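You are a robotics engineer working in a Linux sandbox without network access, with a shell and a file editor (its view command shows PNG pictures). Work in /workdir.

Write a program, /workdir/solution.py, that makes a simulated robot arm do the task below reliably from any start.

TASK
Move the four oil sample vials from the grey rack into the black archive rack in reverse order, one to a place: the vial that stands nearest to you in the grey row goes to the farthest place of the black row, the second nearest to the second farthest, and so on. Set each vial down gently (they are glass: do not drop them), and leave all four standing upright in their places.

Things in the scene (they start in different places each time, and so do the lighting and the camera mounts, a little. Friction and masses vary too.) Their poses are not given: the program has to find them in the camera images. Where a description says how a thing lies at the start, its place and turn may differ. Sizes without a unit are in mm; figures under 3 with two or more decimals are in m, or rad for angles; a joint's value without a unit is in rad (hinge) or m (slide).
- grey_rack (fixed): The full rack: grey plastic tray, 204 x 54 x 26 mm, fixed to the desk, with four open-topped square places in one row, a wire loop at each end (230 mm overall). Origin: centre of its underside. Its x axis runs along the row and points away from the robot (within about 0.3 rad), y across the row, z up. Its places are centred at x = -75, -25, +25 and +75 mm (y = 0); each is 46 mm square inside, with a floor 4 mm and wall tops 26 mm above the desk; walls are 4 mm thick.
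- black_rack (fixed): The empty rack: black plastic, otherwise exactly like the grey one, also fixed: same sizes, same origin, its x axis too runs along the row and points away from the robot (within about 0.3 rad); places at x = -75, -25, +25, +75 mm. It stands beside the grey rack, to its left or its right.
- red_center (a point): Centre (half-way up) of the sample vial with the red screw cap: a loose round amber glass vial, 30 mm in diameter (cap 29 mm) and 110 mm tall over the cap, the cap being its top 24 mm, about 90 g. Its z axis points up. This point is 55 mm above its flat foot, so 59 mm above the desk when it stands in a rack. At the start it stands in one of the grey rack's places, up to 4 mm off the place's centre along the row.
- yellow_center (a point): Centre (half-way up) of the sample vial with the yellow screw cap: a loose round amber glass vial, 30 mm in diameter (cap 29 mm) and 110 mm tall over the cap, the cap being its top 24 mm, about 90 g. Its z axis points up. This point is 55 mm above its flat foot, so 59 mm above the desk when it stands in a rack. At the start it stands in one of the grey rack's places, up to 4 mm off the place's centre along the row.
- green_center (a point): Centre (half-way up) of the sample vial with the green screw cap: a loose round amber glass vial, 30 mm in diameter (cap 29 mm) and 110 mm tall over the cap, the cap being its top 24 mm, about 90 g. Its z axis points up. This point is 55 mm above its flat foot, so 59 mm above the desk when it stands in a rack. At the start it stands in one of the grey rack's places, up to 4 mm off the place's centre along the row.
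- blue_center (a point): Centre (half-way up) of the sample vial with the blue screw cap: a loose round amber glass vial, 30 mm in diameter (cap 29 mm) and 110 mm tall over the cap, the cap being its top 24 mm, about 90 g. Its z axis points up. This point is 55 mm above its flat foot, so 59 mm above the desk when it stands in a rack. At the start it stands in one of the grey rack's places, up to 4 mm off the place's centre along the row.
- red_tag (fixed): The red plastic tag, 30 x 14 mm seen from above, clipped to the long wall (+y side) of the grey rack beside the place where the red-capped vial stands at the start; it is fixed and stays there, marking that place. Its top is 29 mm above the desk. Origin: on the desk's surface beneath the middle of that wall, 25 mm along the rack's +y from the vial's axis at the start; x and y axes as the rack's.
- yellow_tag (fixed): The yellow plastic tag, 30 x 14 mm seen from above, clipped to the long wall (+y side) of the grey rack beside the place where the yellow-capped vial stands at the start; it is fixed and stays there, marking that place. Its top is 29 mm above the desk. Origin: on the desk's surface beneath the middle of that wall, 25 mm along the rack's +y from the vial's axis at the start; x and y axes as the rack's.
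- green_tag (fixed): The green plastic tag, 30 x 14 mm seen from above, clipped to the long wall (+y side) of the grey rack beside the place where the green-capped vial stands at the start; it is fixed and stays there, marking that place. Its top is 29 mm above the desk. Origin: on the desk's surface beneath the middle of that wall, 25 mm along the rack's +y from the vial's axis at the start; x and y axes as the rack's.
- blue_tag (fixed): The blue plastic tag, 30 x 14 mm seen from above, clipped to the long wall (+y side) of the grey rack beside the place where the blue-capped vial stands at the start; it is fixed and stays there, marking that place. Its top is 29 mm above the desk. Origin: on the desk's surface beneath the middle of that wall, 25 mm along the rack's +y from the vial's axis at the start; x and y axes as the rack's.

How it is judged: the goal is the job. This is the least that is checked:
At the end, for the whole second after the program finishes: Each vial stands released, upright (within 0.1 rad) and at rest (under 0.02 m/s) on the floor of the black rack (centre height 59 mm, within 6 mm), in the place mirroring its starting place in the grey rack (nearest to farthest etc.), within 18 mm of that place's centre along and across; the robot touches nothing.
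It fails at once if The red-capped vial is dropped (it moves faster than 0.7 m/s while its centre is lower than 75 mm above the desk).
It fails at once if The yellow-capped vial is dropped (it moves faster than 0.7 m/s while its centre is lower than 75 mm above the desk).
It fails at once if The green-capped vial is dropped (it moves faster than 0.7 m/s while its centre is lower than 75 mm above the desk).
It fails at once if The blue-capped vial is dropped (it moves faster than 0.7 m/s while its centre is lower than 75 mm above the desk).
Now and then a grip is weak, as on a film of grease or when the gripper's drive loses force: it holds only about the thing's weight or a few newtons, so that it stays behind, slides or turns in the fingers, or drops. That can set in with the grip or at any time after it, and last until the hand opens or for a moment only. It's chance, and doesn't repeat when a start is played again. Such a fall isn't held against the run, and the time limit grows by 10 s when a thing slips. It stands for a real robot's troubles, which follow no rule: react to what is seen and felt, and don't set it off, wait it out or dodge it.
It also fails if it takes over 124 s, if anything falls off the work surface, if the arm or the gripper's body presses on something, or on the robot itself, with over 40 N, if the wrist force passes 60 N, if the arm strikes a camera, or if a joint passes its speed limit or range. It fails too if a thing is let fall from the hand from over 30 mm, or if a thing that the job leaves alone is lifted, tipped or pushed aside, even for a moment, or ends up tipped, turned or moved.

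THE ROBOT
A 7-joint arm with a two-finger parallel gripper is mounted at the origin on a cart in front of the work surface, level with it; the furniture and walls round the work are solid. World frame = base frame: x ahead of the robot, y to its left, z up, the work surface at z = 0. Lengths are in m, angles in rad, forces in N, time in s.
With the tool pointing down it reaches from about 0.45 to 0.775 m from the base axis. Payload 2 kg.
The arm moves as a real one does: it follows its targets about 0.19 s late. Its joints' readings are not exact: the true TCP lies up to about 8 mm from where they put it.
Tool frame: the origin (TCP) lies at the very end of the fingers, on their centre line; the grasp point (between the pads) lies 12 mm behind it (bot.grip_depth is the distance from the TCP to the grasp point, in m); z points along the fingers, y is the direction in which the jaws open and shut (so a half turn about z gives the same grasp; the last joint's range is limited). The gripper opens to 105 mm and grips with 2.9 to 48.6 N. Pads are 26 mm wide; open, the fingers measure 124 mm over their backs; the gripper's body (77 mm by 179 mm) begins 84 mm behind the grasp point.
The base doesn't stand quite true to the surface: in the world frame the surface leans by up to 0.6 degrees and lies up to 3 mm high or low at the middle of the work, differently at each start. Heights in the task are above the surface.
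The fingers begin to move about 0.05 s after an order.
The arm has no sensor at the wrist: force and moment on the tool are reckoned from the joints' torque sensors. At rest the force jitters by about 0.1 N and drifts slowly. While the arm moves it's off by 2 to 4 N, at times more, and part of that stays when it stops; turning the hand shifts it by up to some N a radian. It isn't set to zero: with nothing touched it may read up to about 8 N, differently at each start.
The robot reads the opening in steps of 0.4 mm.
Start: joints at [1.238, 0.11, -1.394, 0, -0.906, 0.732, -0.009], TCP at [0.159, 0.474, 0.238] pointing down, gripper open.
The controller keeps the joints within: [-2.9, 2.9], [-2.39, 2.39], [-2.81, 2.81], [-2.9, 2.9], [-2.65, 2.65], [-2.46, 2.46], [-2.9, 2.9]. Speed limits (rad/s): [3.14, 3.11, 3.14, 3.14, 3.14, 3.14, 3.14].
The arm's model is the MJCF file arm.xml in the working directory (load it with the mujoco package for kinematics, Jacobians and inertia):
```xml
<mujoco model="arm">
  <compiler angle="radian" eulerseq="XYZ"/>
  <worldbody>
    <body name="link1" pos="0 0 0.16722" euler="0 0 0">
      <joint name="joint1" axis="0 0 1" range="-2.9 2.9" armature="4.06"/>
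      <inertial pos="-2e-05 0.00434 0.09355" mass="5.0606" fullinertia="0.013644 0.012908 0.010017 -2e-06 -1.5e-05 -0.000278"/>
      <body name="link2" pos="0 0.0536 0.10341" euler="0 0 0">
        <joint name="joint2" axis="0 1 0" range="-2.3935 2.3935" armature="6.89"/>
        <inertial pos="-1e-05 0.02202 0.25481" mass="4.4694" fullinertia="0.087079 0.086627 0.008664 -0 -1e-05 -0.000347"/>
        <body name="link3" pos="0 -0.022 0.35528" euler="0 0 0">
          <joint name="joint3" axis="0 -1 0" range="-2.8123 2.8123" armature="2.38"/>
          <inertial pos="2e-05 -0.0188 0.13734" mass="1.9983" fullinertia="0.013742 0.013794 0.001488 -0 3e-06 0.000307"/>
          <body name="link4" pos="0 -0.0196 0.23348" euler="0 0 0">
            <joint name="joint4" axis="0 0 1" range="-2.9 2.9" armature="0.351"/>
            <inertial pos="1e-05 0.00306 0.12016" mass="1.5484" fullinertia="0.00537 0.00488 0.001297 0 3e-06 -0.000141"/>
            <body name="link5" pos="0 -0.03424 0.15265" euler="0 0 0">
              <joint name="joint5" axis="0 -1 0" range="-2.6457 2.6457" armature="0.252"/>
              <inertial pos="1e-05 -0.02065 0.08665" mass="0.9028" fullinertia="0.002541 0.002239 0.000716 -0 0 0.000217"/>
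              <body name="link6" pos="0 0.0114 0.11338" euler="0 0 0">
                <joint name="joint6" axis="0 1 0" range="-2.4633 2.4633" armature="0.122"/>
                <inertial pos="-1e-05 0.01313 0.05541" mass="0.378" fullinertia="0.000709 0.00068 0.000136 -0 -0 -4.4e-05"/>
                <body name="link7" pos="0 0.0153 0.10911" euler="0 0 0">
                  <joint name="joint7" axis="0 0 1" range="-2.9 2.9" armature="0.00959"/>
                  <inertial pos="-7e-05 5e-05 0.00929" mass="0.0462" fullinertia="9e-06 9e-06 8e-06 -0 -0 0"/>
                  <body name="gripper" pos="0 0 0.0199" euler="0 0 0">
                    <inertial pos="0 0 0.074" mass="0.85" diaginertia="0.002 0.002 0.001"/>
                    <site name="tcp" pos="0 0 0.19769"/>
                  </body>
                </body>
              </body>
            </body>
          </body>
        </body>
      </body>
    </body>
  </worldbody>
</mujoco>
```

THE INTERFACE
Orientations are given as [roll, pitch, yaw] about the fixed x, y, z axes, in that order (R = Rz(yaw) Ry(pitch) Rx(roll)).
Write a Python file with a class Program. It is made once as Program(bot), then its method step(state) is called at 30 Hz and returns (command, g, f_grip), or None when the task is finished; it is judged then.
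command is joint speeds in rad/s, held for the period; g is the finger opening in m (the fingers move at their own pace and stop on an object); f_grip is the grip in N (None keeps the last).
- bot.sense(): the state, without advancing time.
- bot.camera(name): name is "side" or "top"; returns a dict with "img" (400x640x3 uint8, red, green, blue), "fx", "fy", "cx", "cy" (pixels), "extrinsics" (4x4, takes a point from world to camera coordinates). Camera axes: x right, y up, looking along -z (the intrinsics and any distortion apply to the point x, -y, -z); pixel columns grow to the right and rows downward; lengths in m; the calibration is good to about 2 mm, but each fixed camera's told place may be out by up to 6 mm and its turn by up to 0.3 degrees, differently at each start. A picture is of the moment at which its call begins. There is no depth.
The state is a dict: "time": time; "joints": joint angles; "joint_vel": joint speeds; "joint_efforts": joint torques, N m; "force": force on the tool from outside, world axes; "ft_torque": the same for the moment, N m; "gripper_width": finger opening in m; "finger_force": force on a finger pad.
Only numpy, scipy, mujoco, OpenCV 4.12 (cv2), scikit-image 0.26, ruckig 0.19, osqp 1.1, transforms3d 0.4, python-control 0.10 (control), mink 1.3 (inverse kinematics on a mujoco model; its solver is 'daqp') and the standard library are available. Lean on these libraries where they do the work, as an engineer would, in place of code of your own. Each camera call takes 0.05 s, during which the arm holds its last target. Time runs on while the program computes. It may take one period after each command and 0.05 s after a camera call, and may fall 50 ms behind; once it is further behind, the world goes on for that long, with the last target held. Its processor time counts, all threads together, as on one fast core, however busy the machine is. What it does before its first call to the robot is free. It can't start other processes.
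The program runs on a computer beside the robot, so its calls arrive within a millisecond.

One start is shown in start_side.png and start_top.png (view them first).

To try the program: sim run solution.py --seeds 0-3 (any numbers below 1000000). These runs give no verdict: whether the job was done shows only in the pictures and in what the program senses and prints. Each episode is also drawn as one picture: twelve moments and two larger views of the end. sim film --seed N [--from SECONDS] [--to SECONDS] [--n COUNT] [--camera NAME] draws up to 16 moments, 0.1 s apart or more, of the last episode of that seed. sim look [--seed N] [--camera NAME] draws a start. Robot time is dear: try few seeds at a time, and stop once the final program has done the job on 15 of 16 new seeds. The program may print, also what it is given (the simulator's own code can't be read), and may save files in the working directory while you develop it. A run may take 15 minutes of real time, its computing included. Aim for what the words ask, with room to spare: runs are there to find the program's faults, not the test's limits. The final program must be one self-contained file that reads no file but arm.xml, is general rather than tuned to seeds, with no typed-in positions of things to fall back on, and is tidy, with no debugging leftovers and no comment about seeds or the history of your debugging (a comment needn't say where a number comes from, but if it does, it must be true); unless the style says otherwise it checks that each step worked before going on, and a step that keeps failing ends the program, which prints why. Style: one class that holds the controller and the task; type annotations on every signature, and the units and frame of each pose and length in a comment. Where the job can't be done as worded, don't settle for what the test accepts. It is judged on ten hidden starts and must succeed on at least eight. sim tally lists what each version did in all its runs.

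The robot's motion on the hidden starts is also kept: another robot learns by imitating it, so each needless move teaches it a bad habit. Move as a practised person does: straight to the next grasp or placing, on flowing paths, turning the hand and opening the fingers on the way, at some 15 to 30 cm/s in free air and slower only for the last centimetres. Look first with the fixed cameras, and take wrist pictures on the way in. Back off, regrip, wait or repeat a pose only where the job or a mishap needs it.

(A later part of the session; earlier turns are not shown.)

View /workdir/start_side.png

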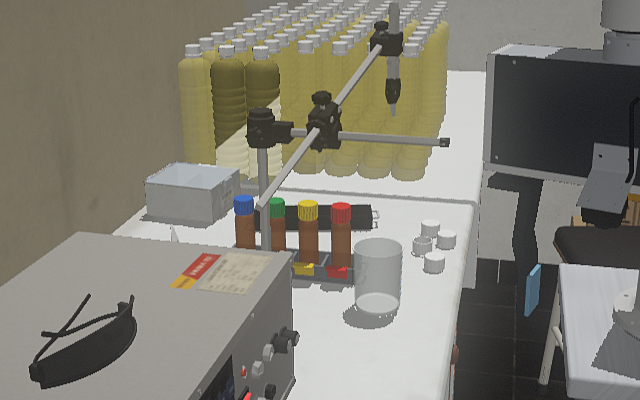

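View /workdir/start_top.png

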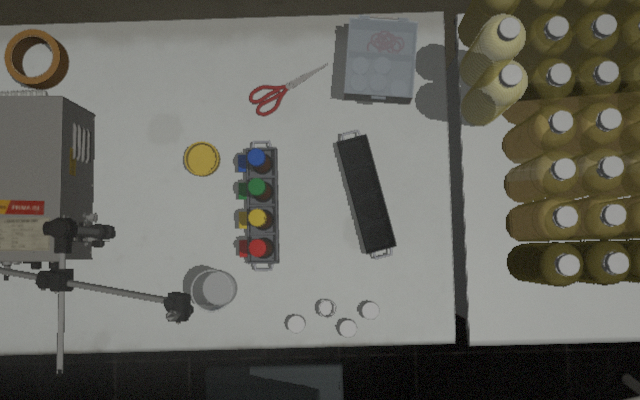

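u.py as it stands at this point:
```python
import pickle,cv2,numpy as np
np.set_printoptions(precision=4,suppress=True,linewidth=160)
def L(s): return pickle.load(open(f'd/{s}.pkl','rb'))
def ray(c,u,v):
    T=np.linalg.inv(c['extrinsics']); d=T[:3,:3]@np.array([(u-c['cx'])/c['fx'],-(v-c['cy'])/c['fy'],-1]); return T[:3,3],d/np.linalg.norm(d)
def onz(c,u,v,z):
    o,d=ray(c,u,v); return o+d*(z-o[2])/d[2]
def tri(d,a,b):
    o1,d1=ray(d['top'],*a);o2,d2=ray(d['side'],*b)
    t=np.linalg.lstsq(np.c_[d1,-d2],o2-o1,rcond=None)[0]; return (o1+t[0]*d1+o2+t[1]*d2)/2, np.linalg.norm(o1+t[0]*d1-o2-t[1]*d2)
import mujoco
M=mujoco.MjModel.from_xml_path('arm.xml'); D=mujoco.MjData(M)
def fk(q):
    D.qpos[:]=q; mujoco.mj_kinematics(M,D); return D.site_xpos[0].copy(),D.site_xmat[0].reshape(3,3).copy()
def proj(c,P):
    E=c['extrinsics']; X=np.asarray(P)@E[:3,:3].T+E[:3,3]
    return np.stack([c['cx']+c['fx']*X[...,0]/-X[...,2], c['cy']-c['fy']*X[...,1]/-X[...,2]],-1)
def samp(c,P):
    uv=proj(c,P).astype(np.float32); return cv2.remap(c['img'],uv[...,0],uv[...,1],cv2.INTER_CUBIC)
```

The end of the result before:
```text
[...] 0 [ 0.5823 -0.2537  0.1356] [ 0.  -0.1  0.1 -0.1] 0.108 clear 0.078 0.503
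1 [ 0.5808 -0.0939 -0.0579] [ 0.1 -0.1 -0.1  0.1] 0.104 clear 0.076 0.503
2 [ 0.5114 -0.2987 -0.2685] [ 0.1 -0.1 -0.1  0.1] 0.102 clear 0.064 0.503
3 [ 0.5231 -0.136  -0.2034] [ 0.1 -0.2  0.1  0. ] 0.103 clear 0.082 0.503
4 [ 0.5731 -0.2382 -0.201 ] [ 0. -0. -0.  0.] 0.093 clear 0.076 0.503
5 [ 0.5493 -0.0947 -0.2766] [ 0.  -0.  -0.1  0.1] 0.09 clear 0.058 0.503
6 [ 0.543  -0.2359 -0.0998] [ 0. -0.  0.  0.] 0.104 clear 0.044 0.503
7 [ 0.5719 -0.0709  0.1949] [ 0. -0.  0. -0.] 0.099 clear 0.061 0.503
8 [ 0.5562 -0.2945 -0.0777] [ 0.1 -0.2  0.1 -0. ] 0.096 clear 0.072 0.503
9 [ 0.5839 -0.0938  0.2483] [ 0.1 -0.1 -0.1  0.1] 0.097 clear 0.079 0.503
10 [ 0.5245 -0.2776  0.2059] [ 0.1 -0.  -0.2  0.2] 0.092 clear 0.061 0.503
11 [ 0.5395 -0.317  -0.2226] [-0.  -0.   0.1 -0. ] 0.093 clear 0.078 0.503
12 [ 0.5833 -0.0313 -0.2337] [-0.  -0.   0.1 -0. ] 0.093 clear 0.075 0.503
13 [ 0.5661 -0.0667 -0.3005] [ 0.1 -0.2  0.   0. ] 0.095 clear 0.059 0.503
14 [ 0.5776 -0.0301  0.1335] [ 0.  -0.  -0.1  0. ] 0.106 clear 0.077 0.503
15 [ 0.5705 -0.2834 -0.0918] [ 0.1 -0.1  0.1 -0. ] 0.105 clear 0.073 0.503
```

```bash
cd /workdir; cat solution.py tail0.py > dev.py; sim run dev.py --seeds 0-2
```

```text
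seed 0: ran (27.97 s)
  peaks (forces smoothed over 0.04 s; joint_speed as a share of its limit): {'wrist_N': 13.02, 'joint_speed': 0.34}
  printed:
    shift [ 0.005 -0.002  0.   ] [np.float32(0.40361965), np.float32(0.48340383), np.float32(0.44190016)]
    red touch True [ 1.841 -0.619  0.569  0.035 -5.635] 0.029465
    green touch True [ 1.863 -0.7    0.677  0.073 -5.648] 0.029465
    yellow touch True [ 0.986 -0.385  0.073  0.045 -2.964] 0.029465
    blue touch True [ 1.268 -0.585 -0.772  0.058 -3.678] 0.029465
    red [ 1.433 -0.865]
    green [ 0.212 -0.769]
    yellow [-0.244  0.228]
    blue [-0.998  0.369]
    logs/221543952.pkl
seed 1: ran (27.83 s)
  peaks (forces smoothed over 0.04 s; joint_speed as a share of its limit): {'wrist_N': 14.03, 'joint_speed': 0.3}
  printed:
    shift [-0.004  0.003  0.   ] [np.float32(0.42986667), np.float32(0.4246777), np.float32(0.42096096)]
    yellow touch True [ 2.31  -0.373  1.387 -0.025 -6.829] 0.029465
    red touch True [ 1.374 -0.257  0.521 -0.07  -4.105] 0.029465
    blue touch True [ 0.462 -0.25   0.688  0.013 -1.47 ] 0.029465
    green touch True [ 0.464 -0.044  0.633 -0.122 -1.314] 0.029465
    yellow [1.817 1.024]
    red [1.253 1.162]
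    blue [-0.395  2.189]
    green [-0.139  2.926]
    logs/221546327.pkl
seed 2: ran (28.47 s)
  peaks (forces smoothed over 0.04 s; joint_speed as a share of its limit): {'wrist_N': 13.64, 'joint_speed': 0.32}
  printed:
    shift [ 0.005 -0.002  0.   ] [np.float32(0.55005556), np.float32(0.66448236), np.float32(0.58232343)]
    green touch True [ 1.095 -0.625  0.194 -0.08  -3.667] 0.029465
    red touch True [ 1.474 -0.777 -0.952  0.001 -4.557] 0.029465
    blue touch True [ 1.275 -0.624  2.586  0.134 -3.794] 0.029465
    yellow touch True [ 0.766 -0.478 -1.252  0.006 -2.411] 0.029465
    green [ 1.843 -0.225]
    red [0.455 1.372]
    blue [0.14  1.192]
    yellow [-0.724  2.191]
    logs/221553945.pkl
seed 0 drawn, picture: /workdir/pics/film_22_0.png
seed 1 drawn, picture: /workdir/pics/film_22_1.png
seed 2 drawn, picture: /workdir/pics/film_22_2.png
3 run
```

View /workdir/pics/film_22_1.png

```bash
cd /workdir; cat > lg.py <<'E'
from u import *
import sys
d=pickle.load(open(sys.argv[1],'rb')); a,b=float(sys.argv[2]),float(sys.argv[3]); k=int(sys.argv[4]) if len(sys.argv)>4 else 1
for st,q,ph,g in d['log'][::k]:
    if a<=st['time']<=b: print('%.2f %-8s'%(st['time'],ph),(fk(st['joints'])[0]*1e3).round(1),(fk(q)[0]*1e3).round(1),st['force'].round(1),st['ft_torque'].round(2),'%.1f %.1f'%(st['gripper_width']*1e3,st['finger_force']))
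E
python lg.py logs/221546327.pkl 4.3 10
python -c "
from u import *
rows=[]
for f in (221543952,221546327,221553945):
  d=pickle.load(open(f'logs/{f}.pkl','rb')); r=[]
  for n,st,c in d['pics'][:-1]:
    if n=='side':
      u,v=proj(c,fk(st['joints'])[0]).astype(int); r.append(cv2.resize(c['img'][v-70:v+50,u-45:u+45],None,fx=5,fy=5,interpolation=cv2.INTER_CUBIC))
  rows.append(np.hstack(r))
cv2.imwrite('z.png',np.vstack(rows)[:,:,::-1])"
```

View /workdir/z.png

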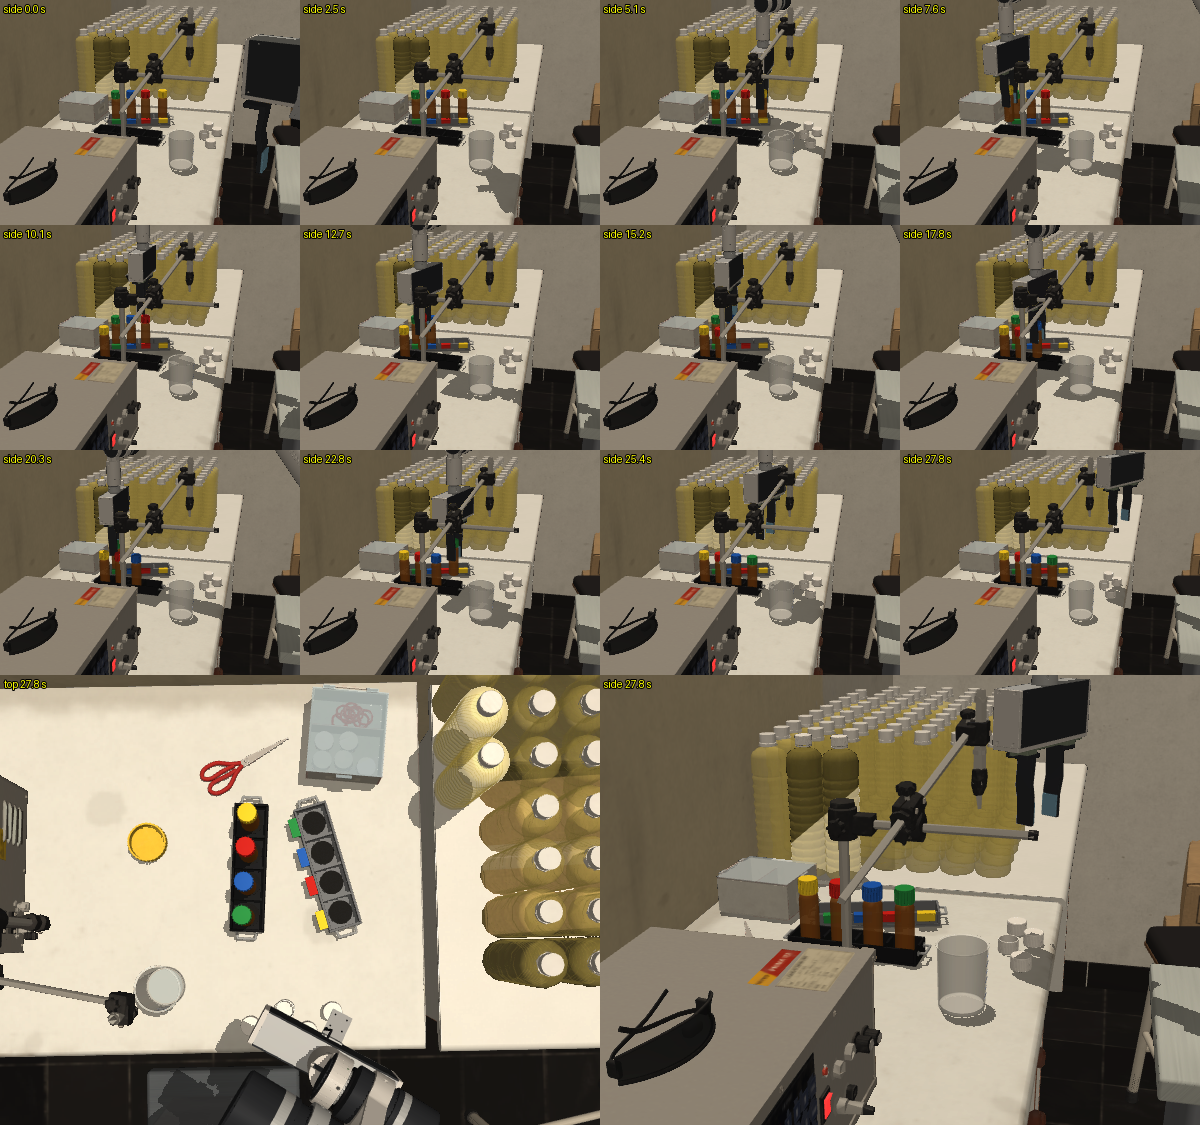

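```text
4.30 approach [ 512.1 -241.   148. ] [ 510.9 -243.5  121.2] [-6.5 -1.2  0.2] [-0.03  0.19  0.24] 56.1 0.0
4.33 approach [ 512.6 -241.4  144.2] [ 511.  -243.6  117.1] [-7.  -1.3 -0.1] [-0.04  0.18  0.27] 56.1 0.0
4.37 approach [ 513.1 -241.7  140.6] [ 511.  -243.6  112.9] [-7.3 -1.1 -0.9] [-0.06  0.11  0.25] 56.1 0.0
4.40 approach [ 513.6 -242.1  136.9] [ 511.  -243.6  108.6] [-6.8 -1.6 -0.7] [-0.08  0.11  0.28] 56.1 0.0
4.43 approach [ 514.  -242.4  133.2] [ 511.  -243.6  104.3] [-6.6 -2.3 -1.1] [-0.09  0.07  0.34] 56.1 0.0
4.47 approach [ 514.4 -242.6  129.3] [ 511.  -243.6  100. ] [-6.5 -2.7 -0.6] [-0.09  0.11  0.37] 56.1 0.0
4.50 approach [ 514.7 -242.8  125.4] [ 511.  -243.6   95.7] [-5.4 -3.2 -0.1] [-0.09  0.12  0.38] 56.1 0.0
4.53 approach [ 514.9 -242.9  121.4] [ 511.  -243.6   91.3] [-6.1 -2.3 -0.9] [-0.09  0.07  0.34] 56.1 0.0
4.57 approach [ 515.  -243.   117.3] [ 511.  -243.6   86.9] [-5.3 -1.7 -0.8] [-0.06  0.07  0.27] 56.1 0.0
4.60 approach [ 515.1 -243.1  113.2] [ 511.  -243.6   82.4] [-6.2 -2.1  0.4] [-0.05  0.21  0.31] 56.1 0.0
4.63 approach [ 515.2 -243.1  109.2] [ 511.  -243.6   78. ] [-6.3 -2.4  0.5] [-0.05  0.21  0.35] 56.1 0.0
4.67 approach [ 515.3 -243.2  105.2] [ 511.  -243.6   73.6] [-6.2 -1.5  0.1] [-0.04  0.19  0.26] 56.1 0.0
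4.70 approach [ 515.5 -243.3  101.3] [ 511.  -243.6   69.5] [-6.5 -1.8 -0. ] [-0.04  0.18  0.29] 56.1 0.0
4.73 approach [ 515.7 -243.4   97.4] [ 511.  -243.6   65.8] [-5.9 -1.3 -0.3] [-0.03  0.14  0.22] 56.1 0.0
4.77 approach [ 515.9 -243.5   93.7] [ 511.  -243.6   62.8] [-6.  -1.   0.8] [-0.01  0.25  0.23] 56.1 0.0
4.80 approach [ 516.1 -243.6   90.1] [ 511.  -243.6   60.6] [-5.  -1.   0.6] [-0.02  0.2   0.2 ] 56.1 0.0
4.83 approach [ 516.3 -243.7   86.5] [ 511.  -243.6   59.1] [-5.3 -1.4  1.4] [-0.01  0.26  0.23] 56.1 0.0
4.87 approach [ 516.4 -243.8   83. ] [ 511.  -243.6   58.4] [-5.1 -2.3  1.2] [-0.02  0.25  0.3 ] 56.1 0.0
4.90 approach [ 516.5 -243.8   79.6] [ 511.  -243.6   58.1] [-5.7 -1.9  1.2] [-0.02  0.26  0.29] 56.1 0.0
4.93 approach [ 516.4 -243.8   76.4] [ 511.  -243.6   58. ] [-6.1 -2.4  0.1] [-0.06  0.19  0.34] 56.1 0.0
4.97 approach [ 516.3 -243.7   73.5] [ 511.  -243.6   58. ] [-5.4 -3.2 -0.4] [-0.08  0.16  0.38] 56.1 0.0
5.00 approach [ 516.1 -243.6   71.2] [ 511.  -243.6   58. ] [-6.1 -3.1 -0. ] [-0.06  0.19  0.38] 56.1 0.0
5.03 approach [ 516.  -243.6   69.2] [ 511.  -243.6   58. ] [-5.4 -2.4  0.7] [-0.05  0.22  0.32] 56.1 0.0
5.07 approach [ 515.9 -243.5   67.5] [ 511.  -243.6   58. ] [-5.6 -2.2  0.3] [-0.04  0.2   0.3 ] 56.1 0.0
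5.10 approach [ 515.8 -243.4   65.9] [ 511.  -243.6   58. ] [-5.2 -1.7  0.7] [-0.03  0.22  0.27] 56.1 0.0
5.13 approach [ 515.6 -243.4   64.5] [ 511.  -243.6   58. ] [-5.1 -1.6  1.2] [-0.01  0.24  0.24] 56.1 0.0
5.17 approach [ 515.3 -243.2   63.3] [ 511.  -243.6   58. ] [-5.2 -1.1  1.7] [-0.    0.27  0.21] 56.1 0.0
5.20 approach [ 515.  -243.1   62. ] [ 511.  -243.6   58. ] [-5.  -1.2  1.3] [0.   0.24 0.21] 56.1 0.0
5.23 approach [ 514.5 -243.    60.8] [ 511.  -243.6   58. ] [-5.  -0.5  1.2] [0.01 0.22 0.15] 56.1 0.0
5.27 close    [ 513.9 -243.    60. ] [ 511.  -243.6   58. ] [-5.2 -0.5  0.9] [0.01 0.22 0.17] 56.1 0.0
5.30 close    [ 513.4 -243.    59.4] [ 511.  -243.6   58. ] [-5.3 -0.9  0.9] [0.   0.23 0.19] 56.1 0.0
5.33 close    [ 513.  -243.1   59.1] [ 511.  -243.6   58. ] [-5.2 -0.5  0.9] [0.02 0.23 0.17] 55.4 0.0
5.37 close    [ 512.7 -243.3   58.9] [ 511.  -243.6   58. ] [-5.2 -0.8  1.2] [0.   0.24 0.18] 52.2 0.0
5.40 close    [ 512.5 -243.4   58.9] [ 511.  -243.6   58. ] [-5.  -1.   1.3] [0.01 0.24 0.19] 47.9 0.0
5.43 close    [ 512.4 -243.5   58.9] [ 511.  -243.6   58. ] [-5.2 -1.2  1.3] [-0.    0.23  0.21] 42.6 0.0
5.47 close    [ 512.2 -243.7   58.9] [ 511.  -243.6   58. ] [-5.6 -2.9  1.3] [-0.2   0.28  0.22] 37.3 0.1
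5.50 close    [ 512.2 -243.7   58.9] [ 511.  -243.6   58. ] [-5.1 -1.2  1.2] [-0.    0.22  0.21] 31.6 0.0
5.53 closed   [ 512.  -243.8   58.9] [ 511.  -243.6   58. ] [-4.9 -0.8  1.5] [0.01 0.2  0.21] 29.5 20.0
5.67 carry    [ 511.9 -243.8   58.9] [ 511.  -243.6   58.1] [-5.2 -1.   1.8] [0.04 0.16 0.2 ] 29.5 20.0
5.70 carry    [ 511.8 -243.9   58.9] [ 511.  -243.6   58.3] [-5.1 -1.   1.8] [0.03 0.17 0.19] 29.5 20.0
5.73 carry    [ 511.8 -243.8   58.9] [ 511.  -243.6   59.1] [-5.2 -1.1  1.5] [-0.03  0.22  0.21] 29.5 8.6
5.77 carry    [ 511.7 -243.9   58.9] [ 511.  -243.6   60.4] [-5.3 -1.3  1.7] [-0.05  0.21  0.23] 29.5 5.3
5.80 carry    [ 511.7 -243.8   58.9] [ 511.  -243.6   62.5] [-5.1 -1.5  1.3] [-0.05  0.21  0.23] 29.5 4.8
5.83 carry    [ 511.5 -243.8   58.9] [ 511.  -243.6   65.3] [-5.1 -1.3  0.6] [-0.03  0.21  0.21] 29.5 4.6
5.87 carry    [ 511.3 -243.7   59.2] [ 511.  -243.6   68.8] [-5.4 -1.5  0.3] [-0.04  0.21  0.26] 29.5 4.6
5.90 carry    [ 511.1 -243.6   59.7] [ 511.  -243.6   72.7] [-5.8 -1.1 -0.1] [-0.03  0.2   0.23] 29.5 4.6
5.93 carry    [ 510.9 -243.5   60.6] [ 511.  -243.6   76.8] [-6.  -0.8 -0.8] [-0.01  0.19  0.2 ] 29.5 20.0
5.97 carry    [ 510.6 -243.4   62. ] [ 511.  -243.6   81. ] [-6.4 -1.2 -0.9] [-0.04  0.15  0.25] 29.5 20.0
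6.00 carry    [ 510.1 -243.1   63.7] [ 511.  -243.6   85.2] [-7.  -1.9 -1.3] [-0.07  0.14  0.31] 29.5 20.0
6.03 carry    [ 509.4 -242.8   65.6] [ 511.  -243.5   89.3] [-5.9 -2.1 -1.2] [-0.06  0.12  0.3 ] 29.5 20.0
6.07 carry    [ 508.4 -242.3   67.7] [ 511.  -243.1   93.2] [-5.5 -1.4 -2.2] [-0.04  0.11  0.25] 29.5 20.0
6.10 carry    [ 507.9 -242.    70.5] [ 511.  -242.    96.7] [-6.3 -1.1 -3. ] [-0.06  0.09  0.25] 29.5 20.0
6.13 carry    [ 508.2 -242.2   74. ] [ 511.  -240.1   99.5] [-6.8 -1.2 -3.2] [-0.06  0.05  0.26] 29.5 20.0
6.17 carry    [ 509.1 -242.6   78.1] [ 511.1 -237.1  101.6] [-7.3 -2.1 -2.5] [-0.1   0.08  0.34] 29.5 20.0
6.20 carry    [ 510.3 -243.2   82.4] [ 511.3 -233.   102.9] [-7.7 -1.1 -2.4] [-0.07  0.07  0.27] 29.5 20.0
6.23 carry    [ 511.3 -243.7   86.7] [ 511.5 -228.   103.7] [-6.3 -1.3 -1.9] [-0.09  0.01  0.24] 29.5 20.0
6.27 carry    [ 511.5 -243.8   90.7] [ 512.  -222.4  103.9] [-7.  -1.5 -2.1] [-0.11  0.03  0.26] 29.5 20.0
6.30 carry    [ 511.4 -243.3   94.1] [ 512.6 -216.6  104. ] [-7.4 -1.8 -2.4] [-0.16  0.03  0.26] 29.5 20.0
6.33 carry    [ 511.3 -241.7   96.9] [ 513.6 -210.6  104. ] [-7.3 -2.4 -2. ] [-0.18  0.06  0.3 ] 29.5 20.0
6.37 carry    [ 511.4 -239.    99.3] [ 514.7 -204.7  104. ] [-7.2 -3.4 -3. ] [-0.19  0.07  0.37] 29.5 20.0
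6.40 carry    [ 512.4 -235.7  101.7] [ 516.2 -198.9  104. ] [-8.2 -2.6 -1.3] [-0.11  0.2   0.38] 29.5 20.0
6.43 carry    [ 513.9 -231.8  104. ] [ 518.  -193.2  104. ] [-6.4 -2.  -1.9] [-0.13  0.04  0.29] 29.5 20.0
6.47 carry    [ 515.4 -227.4  105.8] [ 520.1 -187.6  104. ] [-5.5 -3.  -2. ] [-0.16  0.01  0.36] 29.5 20.0
6.50 carry    [ 516.5 -222.4  107. ] [ 522.5 -182.1  104. ] [-4.8 -3.5 -1.3] [-0.14  0.05  0.4 ] 29.5 20.0
6.53 carry    [ 517.3 -217.   107.7] [ 525.2 -176.8  104. ] [-5.1 -2.5 -1.5] [-0.09  0.07  0.32] 29.5 20.0
6.57 carry    [ 518.2 -211.4  108.1] [ 528.3 -171.6  104. ] [-5.1 -1.5 -1.9] [-0.09  0.06  0.25] 29.5 20.0
6.60 carry    [ 519.4 -205.7  108.3] [ 531.6 -166.7  104. ] [-5.4 -2.3 -1.6] [-0.08  0.11  0.34] 29.5 20.0
6.63 carry    [ 520.9 -200.1  108.4] [ 535.2 -161.9  104. ] [-5.3 -2.  -1.1] [-0.06  0.15  0.31] 29.5 20.0
6.67 carry    [ 522.7 -194.6  108.4] [ 539.1 -157.4  104. ] [-6.1 -1.7 -0.2] [-0.04  0.18  0.32] 29.5 20.0
6.70 carry    [ 524.7 -189.1  108.3] [ 543.3 -153.   104. ] [-7.3 -2.5 -0.9] [-0.06  0.19  0.41] 29.5 20.0
6.73 carry    [ 526.6 -183.6  108.4] [ 547.6 -148.9  104. ] [-6.6 -2.4 -1.8] [-0.08  0.1   0.39] 29.5 20.0
6.77 carry    [ 528.9 -178.3  108.5] [ 552.2 -145.   104. ] [-6.8 -2.7 -1. ] [-0.06  0.19  0.43] 29.5 20.0
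6.80 carry    [ 531.9 -173.3  108.7] [ 557.  -141.4  104. ] [-5.7 -1.8 -1.6] [-0.05  0.14  0.33] 29.5 20.0
6.83 carry    [ 535.1 -168.5  108.9] [ 561.9 -137.9  104. ] [-6.9 -0.7 -1.6] [-0.04  0.14  0.29] 29.5 20.0
6.87 carry    [ 538.4 -163.8  109.1] [ 566.9 -134.7  104. ] [-6.2 -0.8 -1.7] [-0.03  0.13  0.27] 29.5 20.0
6.90 carry    [ 541.8 -159.3  109.1] [ 572.1 -131.6  104. ] [-6.3 -1.7 -2.2] [-0.08  0.06  0.35] 29.5 20.0
6.93 carry    [ 545.3 -154.9  109.1] [ 577.3 -128.7  104. ] [-5.8 -1.3 -1.5] [-0.03  0.16  0.3 ] 29.5 20.0
6.97 carry    [ 549.3 -150.9  109.1] [ 582.7 -126.   104. ] [-5.7 -1.3 -1. ] [-0.03  0.16  0.31] 29.5 20.0
7.00 carry    [ 553.9 -147.2  109.1] [ 588.2 -123.4  104. ] [-5.3 -1.8 -0.6] [-0.01  0.17  0.34] 29.5 20.0
7.03 carry    [ 558.7 -143.6  109.1] [ 593.7 -121.   104. ] [-6.5 -2.3 -2.2] [-0.1   0.07  0.41] 29.5 20.0
7.07 carry    [ 563.6 -140.3  109.1] [ 599.2 -118.7  104. ] [-7.  -3.4 -1.3] [-0.09  0.15  0.53] 29.5 20.0
7.10 carry    [ 568.6 -137.1  109.1] [ 604.9 -116.6  104. ] [-8.  -2.2 -1.4] [-0.07  0.17  0.47] 29.5 20.0
7.13 carry    [ 573.7 -134.1  109.2] [ 610.5 -114.5  104. ] [-8.2 -2.1 -0.7] [-0.04  0.22  0.48] 29.5 20.0
7.17 carry    [ 579.  -131.3  109.2] [ 616.2 -112.6  104. ] [-7.9 -1.3 -2.4] [-0.08  0.09  0.4 ] 29.5 20.0
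7.20 carry    [ 584.3 -128.6  109.2] [ 622.  -110.8  104. ] [-7.7 -2.4 -1.5] [-0.07  0.16  0.49] 29.5 20.0
7.23 carry    [ 589.7 -126.1  109.3] [ 627.8 -109.1  104. ] [-7.2 -1.7 -1.3] [-0.05  0.15  0.43] 29.5 20.0
7.27 carry    [ 595.2 -123.7  109.3] [ 633.6 -107.5  104. ] [-7.9 -2.  -1.5] [-0.06  0.16  0.47] 29.5 20.0
7.30 lower    [ 600.8 -121.5  109.3] [ 639.3 -106.   104. ] [-8.1 -1.5 -1.9] [-0.06  0.13  0.44] 29.5 20.0
7.33 lower    [ 606.4 -119.4  109.3] [ 644.8 -104.6  103.8] [-7.9 -1.2 -0.8] [-0.02  0.21  0.41] 29.5 20.0
7.37 lower    [ 612.  -117.4  109.4] [ 649.6 -103.4  103.3] [-7.3 -2.2 -0.2] [-0.02  0.23  0.46] 29.5 20.0
7.40 lower    [ 617.7 -115.5  109.4] [ 653.6 -102.5  102.5] [-7.2 -1.5 -1.4] [-0.05  0.16  0.41] 29.5 20.0
7.43 lower    [ 623.4 -113.7  109.4] [ 656.5 -101.8  101.2] [-8.4 -1.  -2. ] [-0.08  0.13  0.44] 29.5 20.0
7.47 lower    [ 629.1 -112.1  109.3] [ 658.4 -101.4   99.4] [-8.6 -1.  -2. ] [-0.08  0.11  0.46] 29.5 20.0
7.50 lower    [ 634.5 -110.6  109.1] [ 659.4 -101.2   97.3] [-8.  -0.3 -0.9] [-0.02  0.15  0.38] 29.5 20.0
7.53 lower    [ 639.5 -109.3  108.6] [ 659.8 -101.1   94.9] [-7.8 -0.8 -1.1] [-0.03  0.15  0.42] 29.5 20.0
7.57 lower    [ 644.  -108.1  107.9] [ 659.9 -101.1   92.3] [-7.3 -0.7 -0.6] [-0.01  0.15  0.4 ] 29.5 20.0
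7.60 lower    [ 647.8 -107.2  106.9] [ 659.9 -101.1   89.7] [-6.8 -0.6 -1.2] [-0.04  0.08  0.37] 29.5 20.0
7.63 lower    [ 650.9 -106.3  105.4] [ 659.9 -101.1   87.1] [-5.6 -1.3 -1. ] [-0.04  0.06  0.36] 29.5 20.0
7.67 lower    [ 653.3 -105.6  103.5] [ 659.9 -101.1   84.5] [-5.7 -1.4 -0.7] [-0.04  0.08  0.37] 29.5 20.0
7.70 lower    [ 655.2 -104.9  101.3] [ 659.9 -101.1   81.9] [-5.8 -1.1 -0.4] [-0.01  0.13  0.36] 29.5 20.0
7.73 lower    [ 656.4 -104.3   98.7] [ 659.9 -101.1   79.3] [-5.6 -1.   0. ] [0.01 0.17 0.34] 29.5 20.0
7.77 lower    [ 657.3 -103.7   96. ] [ 659.9 -101.1   76.7] [-6.1 -0.9  0.4] [0.06 0.28 0.33] 29.5 20.0
7.80 touch    [ 658.1 -103.3   93.6] [ 659.9 -101.1   74.1] [-6.2 -1.1  0.1] [0.03 0.25 0.34] 29.5 20.0
7.83 touch    [ 659.1 -103.    91.5] [ 659.9 -101.1   71.7] [-6.7 -1.  -0.5] [0.01 0.22 0.37] 29.5 20.0
7.87 touch    [ 660.2 -102.8   89.8] [ 659.9 -101.1   69.4] [-6.  -1.3 -0.2] [-0.02  0.15  0.37] 29.5 20.0
7.90 touch    [ 661.  -102.6   87.8] [ 659.9 -101.1   67.4] [-6.  -1.5 -0.1] [-0.02  0.15  0.39] 29.5 20.0
7.93 touch    [ 661.2 -102.4   85.4] [ 659.9 -101.1   65.8] [-6.5 -2.   0.1] [-0.03  0.21  0.43] 29.5 20.0
7.97 touch    [ 661.2 -102.2   82.6] [ 659.9 -101.1   64.5] [-5.2 -2.5  0.2] [-0.02  0.19  0.41] 29.5 20.0
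8.00 touch    [ 661.1 -102.    79.7] [ 659.9 -101.1   63.5] [-5.2 -1.9  0.2] [-0.01  0.19  0.38] 29.5 20.0
8.03 touch    [ 660.8 -101.8   76.7] [ 659.9 -101.1   62.7] [-5.9 -1.5  0.3] [0.02 0.24 0.38] 29.5 20.0
8.07 touch    [ 660.5 -101.7   74. ] [ 659.9 -101.1   62.1] [-6.7 -1.   0.3] [0.04 0.27 0.36] 29.5 20.0
8.10 touch    [ 660.3 -101.5   71.6] [ 659.9 -101.1   61.4] [-6.3 -1.2  0.2] [0.01 0.26 0.36] 29.5 20.0
8.13 touch    [ 660.1 -101.4   69.6] [ 659.9 -101.1   60.7] [-6.  -0.7  0.3] [0.04 0.26 0.31] 29.5 20.0
8.17 touch    [ 660.  -101.3   67.9] [ 659.9 -101.1   60.1] [-5.8 -0.6  0.1] [0.05 0.24 0.3 ] 29.5 20.0
8.20 touch    [ 660.1 -101.3   66.5] [ 659.9 -101.1   59.4] [-6.1 -0.5  0.2] [0.06 0.25 0.31] 29.5 20.0
8.23 touch    [ 660.2 -101.3   65.3] [ 659.9 -101.1   58.8] [-6.3  0.  -0.2] [0.03 0.22 0.28] 29.5 20.0
8.27 touch    [ 660.4 -101.3   64.3] [ 659.9 -101.1   58.1] [-7.1 -0.5 -0.2] [0.03 0.24 0.34] 29.5 20.0
8.30 touch    [ 660.7 -101.3   63.5] [ 659.9 -101.1   57.5] [-6.9 -1.1  0.3] [0.02 0.26 0.39] 29.5 20.0
8.33 touch    [ 660.9 -101.3   62.7] [ 659.9 -101.1   56.8] [-6.4 -1.2  0.2] [0.02 0.24 0.37] 29.5 20.0
8.37 touch    [ 661.2 -101.3   61.9] [ 659.9 -101.1   56.2] [-7.2 -1.5  0.4] [0.01 0.28 0.42] 29.5 20.0
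8.40 touch    [ 661.4 -101.3   61.2] [ 659.9 -101.1   55.5] [-7.1 -0.9  0.1] [0.03 0.25 0.38] 29.5 20.0
8.43 touch    [ 661.6 -101.4   60.4] [ 659.9 -101.1   54.8] [-7.2 -0.9 -0.6] [-0.01  0.2   0.38] 29.5 20.0
8.47 touch    [ 661.8 -101.4   59.7] [ 659.9 -101.1   54.2] [-7.5 -0.9 -0.1] [0.02 0.24 0.38] 29.5 20.0
8.50 open     [ 662.2 -101.4   59.4] [ 662.2 -101.4   59.4] [-8.1 -0.9  8.2] [-0.    0.43  0.39] 29.5 20.0
8.53 open     [ 662.4 -101.5   59.4] [ 662.2 -101.4   59.4] [-8.8 -0.6 10.9] [0.01 0.63 0.39] 29.5 20.0
8.57 open     [ 662.6 -101.5   59.2] [ 662.2 -101.4   59.4] [-7.  -1.2  2. ] [0.   0.19 0.39] 30.2 0.0
8.60 open     [ 662.7 -101.5   58.6] [ 662.2 -101.4   59.4] [-7.3 -0.8  0.2] [0.02 0.24 0.39] 33.0 0.0
8.63 open     [ 662.5 -101.4   58.3] [ 662.2 -101.4   59.4] [-7.5 -0.7  1. ] [0.02 0.25 0.38] 37.6 0.0
8.67 rise     [ 662.1 -101.3   58. ] [ 662.2 -101.4   59.5] [-7.6 -1.1  0.6] [0.01 0.26 0.4 ] 43.0 0.0
8.70 rise     [ 662.  -101.3   57.8] [ 662.2 -101.4   60. ] [-7.5 -1.2  0.5] [-0.    0.25  0.42] 48.3 0.0
8.73 rise     [ 662.  -101.2   57.7] [ 662.2 -101.4   61.1] [-7.4 -1.1  0.7] [0.01 0.24 0.4 ] 52.2 0.0
8.77 rise     [ 662.  -101.2   57.6] [ 662.1 -101.4   63.3] [-7.2 -1.   0.5] [0.01 0.23 0.38] 54.0 0.0
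8.80 rise     [ 662.  -101.2   57.6] [ 662.  -101.4   66.8] [-7.4 -0.9  0.7] [0.   0.23 0.4 ] 55.0 0.0
8.83 rise     [ 661.9 -101.1   57.6] [ 661.9 -101.4   71.5] [-7.5 -1.1  0.7] [-0.    0.23  0.42] 55.4 0.0
8.87 rise     [ 661.6 -101.1   57.7] [ 661.7 -101.4   77.2] [-7.4 -1.   0.9] [0.02 0.24 0.39] 55.7 0.0
8.90 rise     [ 661.  -101.    58.1] [ 661.6 -101.3   83.6] [-7.2 -1.2  0.3] [0.   0.22 0.41] 55.7 0.0
8.93 rise     [ 660.1 -100.9   59.1] [ 661.4 -101.3   90.4] [-7.1 -1.2 -1.1] [-0.05  0.14  0.4 ] 56.1 0.0
8.97 rise     [ 659.2 -100.7   60.9] [ 661.2 -101.3   97.3] [-7.5 -0.9 -2.1] [-0.08  0.09  0.39] 56.1 0.0
9.00 rise     [ 658.7 -100.6   63.7] [ 661.  -101.2  104.1] [-7.7 -0.6 -2.7] [-0.07  0.12  0.34] 56.1 0.0
9.03 rise     [ 659.  -100.7   67.9] [ 660.8 -101.2  111. ] [-6.9 -1.  -2.9] [-0.1   0.04  0.37] 56.1 0.0
9.07 approach [ 659.5 -100.7   73.4] [ 660.5 -101.3  117.8] [-6.  -1.5 -2.1] [-0.09  0.05  0.37] 56.1 0.0
9.10 approach [ 659.9 -100.8   79.9] [ 660.  -101.7  124.2] [-6.7 -2.1 -2. ] [-0.12  0.05  0.44] 56.1 0.0
9.13 approach [ 660.4 -100.9   86.9] [ 659.  -102.8  129.9] [-6.7 -2.  -0.8] [-0.07  0.13  0.45] 56.1 0.0
9.17 approach [ 660.9 -101.    94.2] [ 657.3 -105.   134.6] [-6.4 -1.8 -1. ] [-0.09  0.09  0.4 ] 56.1 0.0
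9.20 approach [ 661.4 -101.1  101.5] [ 654.7 -108.3  138. ] [-6.2 -0.8 -0.3] [-0.04  0.12  0.34] 56.1 0.0
9.23 approach [ 661.6 -101.1  108.6] [ 651.2 -112.9  140.3] [-6.  -0.5 -1.3] [-0.09  0.02  0.3 ] 56.1 0.0
9.27 approach [ 661.5 -101.1  115.2] [ 647.  -118.5  141.4] [-7.  -0.2 -2.4] [-0.13 -0.04  0.32] 56.1 0.0
9.30 approach [ 661.  -101.   121.2] [ 642.4 -124.7  141.9] [-6.4  1.3 -1.2] [-0.01  0.    0.26] 56.1 0.0
9.33 approach [ 660.  -101.7  126.4] [ 637.5 -131.4  142. ] [-6.2  1.  -0.5] [0.03 0.05 0.28] 56.1 0.0
9.37 approach [ 658.3 -103.5  130.6] [ 632.5 -138.1  142. ] [-6.   0.  -0.6] [0.   0.02 0.34] 56.1 0.0
9.40 approach [ 655.8 -106.5  134.4] [ 627.5 -144.8  142. ] [-6.7  0.7 -2.5] [-0.01  0.03  0.31] 56.1 0.0
9.43 approach [ 653.1 -110.5  138.3] [ 622.5 -151.6  142. ] [-5.4 -0.8 -0.6] [-0.04  0.    0.35] 56.1 0.0
9.47 approach [ 649.9 -115.4  141.4] [ 617.5 -158.3  142. ] [-4.7 -0.7 -0.8] [-0.05 -0.01  0.3 ] 56.1 0.0
9.50 approach [ 646.6 -120.9  143.7] [ 612.5 -165.   142. ] [-4.9 -0.8  0.4] [-0.01  0.1   0.3 ] 56.1 0.0
9.53 approach [ 642.6 -126.8  145.1] [ 607.5 -171.8  142. ] [-6.1  0.4 -0. ] [0.   0.11 0.23] 56.1 0.0
9.57 approach [ 638.2 -132.9  146. ] [ 602.5 -178.5  142. ] [-5.3 -0.5 -0.3] [-0.02  0.08  0.25] 56.1 0.0
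9.60 approach [ 633.4 -139.3  146.5] [ 597.5 -185.2  142. ] [-5.5  0.2 -0.2] [-0.01  0.09  0.2 ] 56.1 0.0
9.63 approach [ 628.6 -145.8  146.8] [ 592.5 -191.9  142. ] [-6.6 -0.9  0.1] [-0.01  0.18  0.31] 56.1 0.0
9.67 approach [ 623.7 -152.4  147. ] [ 587.5 -198.7  142. ] [-4.8 -0.8 -0.5] [-0.04  0.09  0.23] 56.1 0.0
9.70 approach [ 618.8 -159.   147.1] [ 582.6 -205.3  141.9] [-5.3  0.2 -0. ] [-0.    0.13  0.16] 56.1 0.0
9.73 approach [ 613.9 -165.7  147.3] [ 578.  -211.6  141.6] [-6.  -0.4  0.4] [0.   0.19 0.23] 56.1 0.0
9.77 approach [ 609.1 -172.4  147.4] [ 573.8 -217.2  140.9] [-7.4 -1.   0.2] [-0.02  0.22  0.32] 56.1 0.0
9.80 approach [ 604.2 -179.2  147.4] [ 570.4 -221.7  139.5] [-7.4 -1.6 -0.3] [-0.05  0.15  0.34] 56.1 0.0
9.83 approach [ 599.3 -185.9  147.4] [ 567.9 -225.1  137.3] [-6.  -1.6 -0.7] [-0.07  0.09  0.3 ] 56.1 0.0
9.87 approach [ 594.6 -192.4  147.3] [ 566.3 -227.3  134.3] [-6.2 -1.6 -1.5] [-0.11  0.04  0.28] 56.1 0.0
9.90 approach [ 590.1 -198.6  147.1] [ 565.5 -228.4  130.6] [-7.  -0.5 -1.1] [-0.07  0.09  0.21] 56.1 0.0
9.93 approach [ 586.1 -204.4  146.5] [ 565.1 -228.9  126.5] [-6.4 -1.9 -0.6] [-0.11  0.12  0.28] 56.1 0.0
9.97 approach [ 582.4 -209.5  145.5] [ 565.1 -229.   122.2] [-5.9 -2.6 -1.8] [-0.16  0.    0.3 ] 56.1 0.0
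10.00 approach [ 579.4 -213.9  144. ] [ 565.1 -229.   117.8] [-5.7 -2.1 -0.9] [-0.13  0.07  0.26] 56.1 0.0
```

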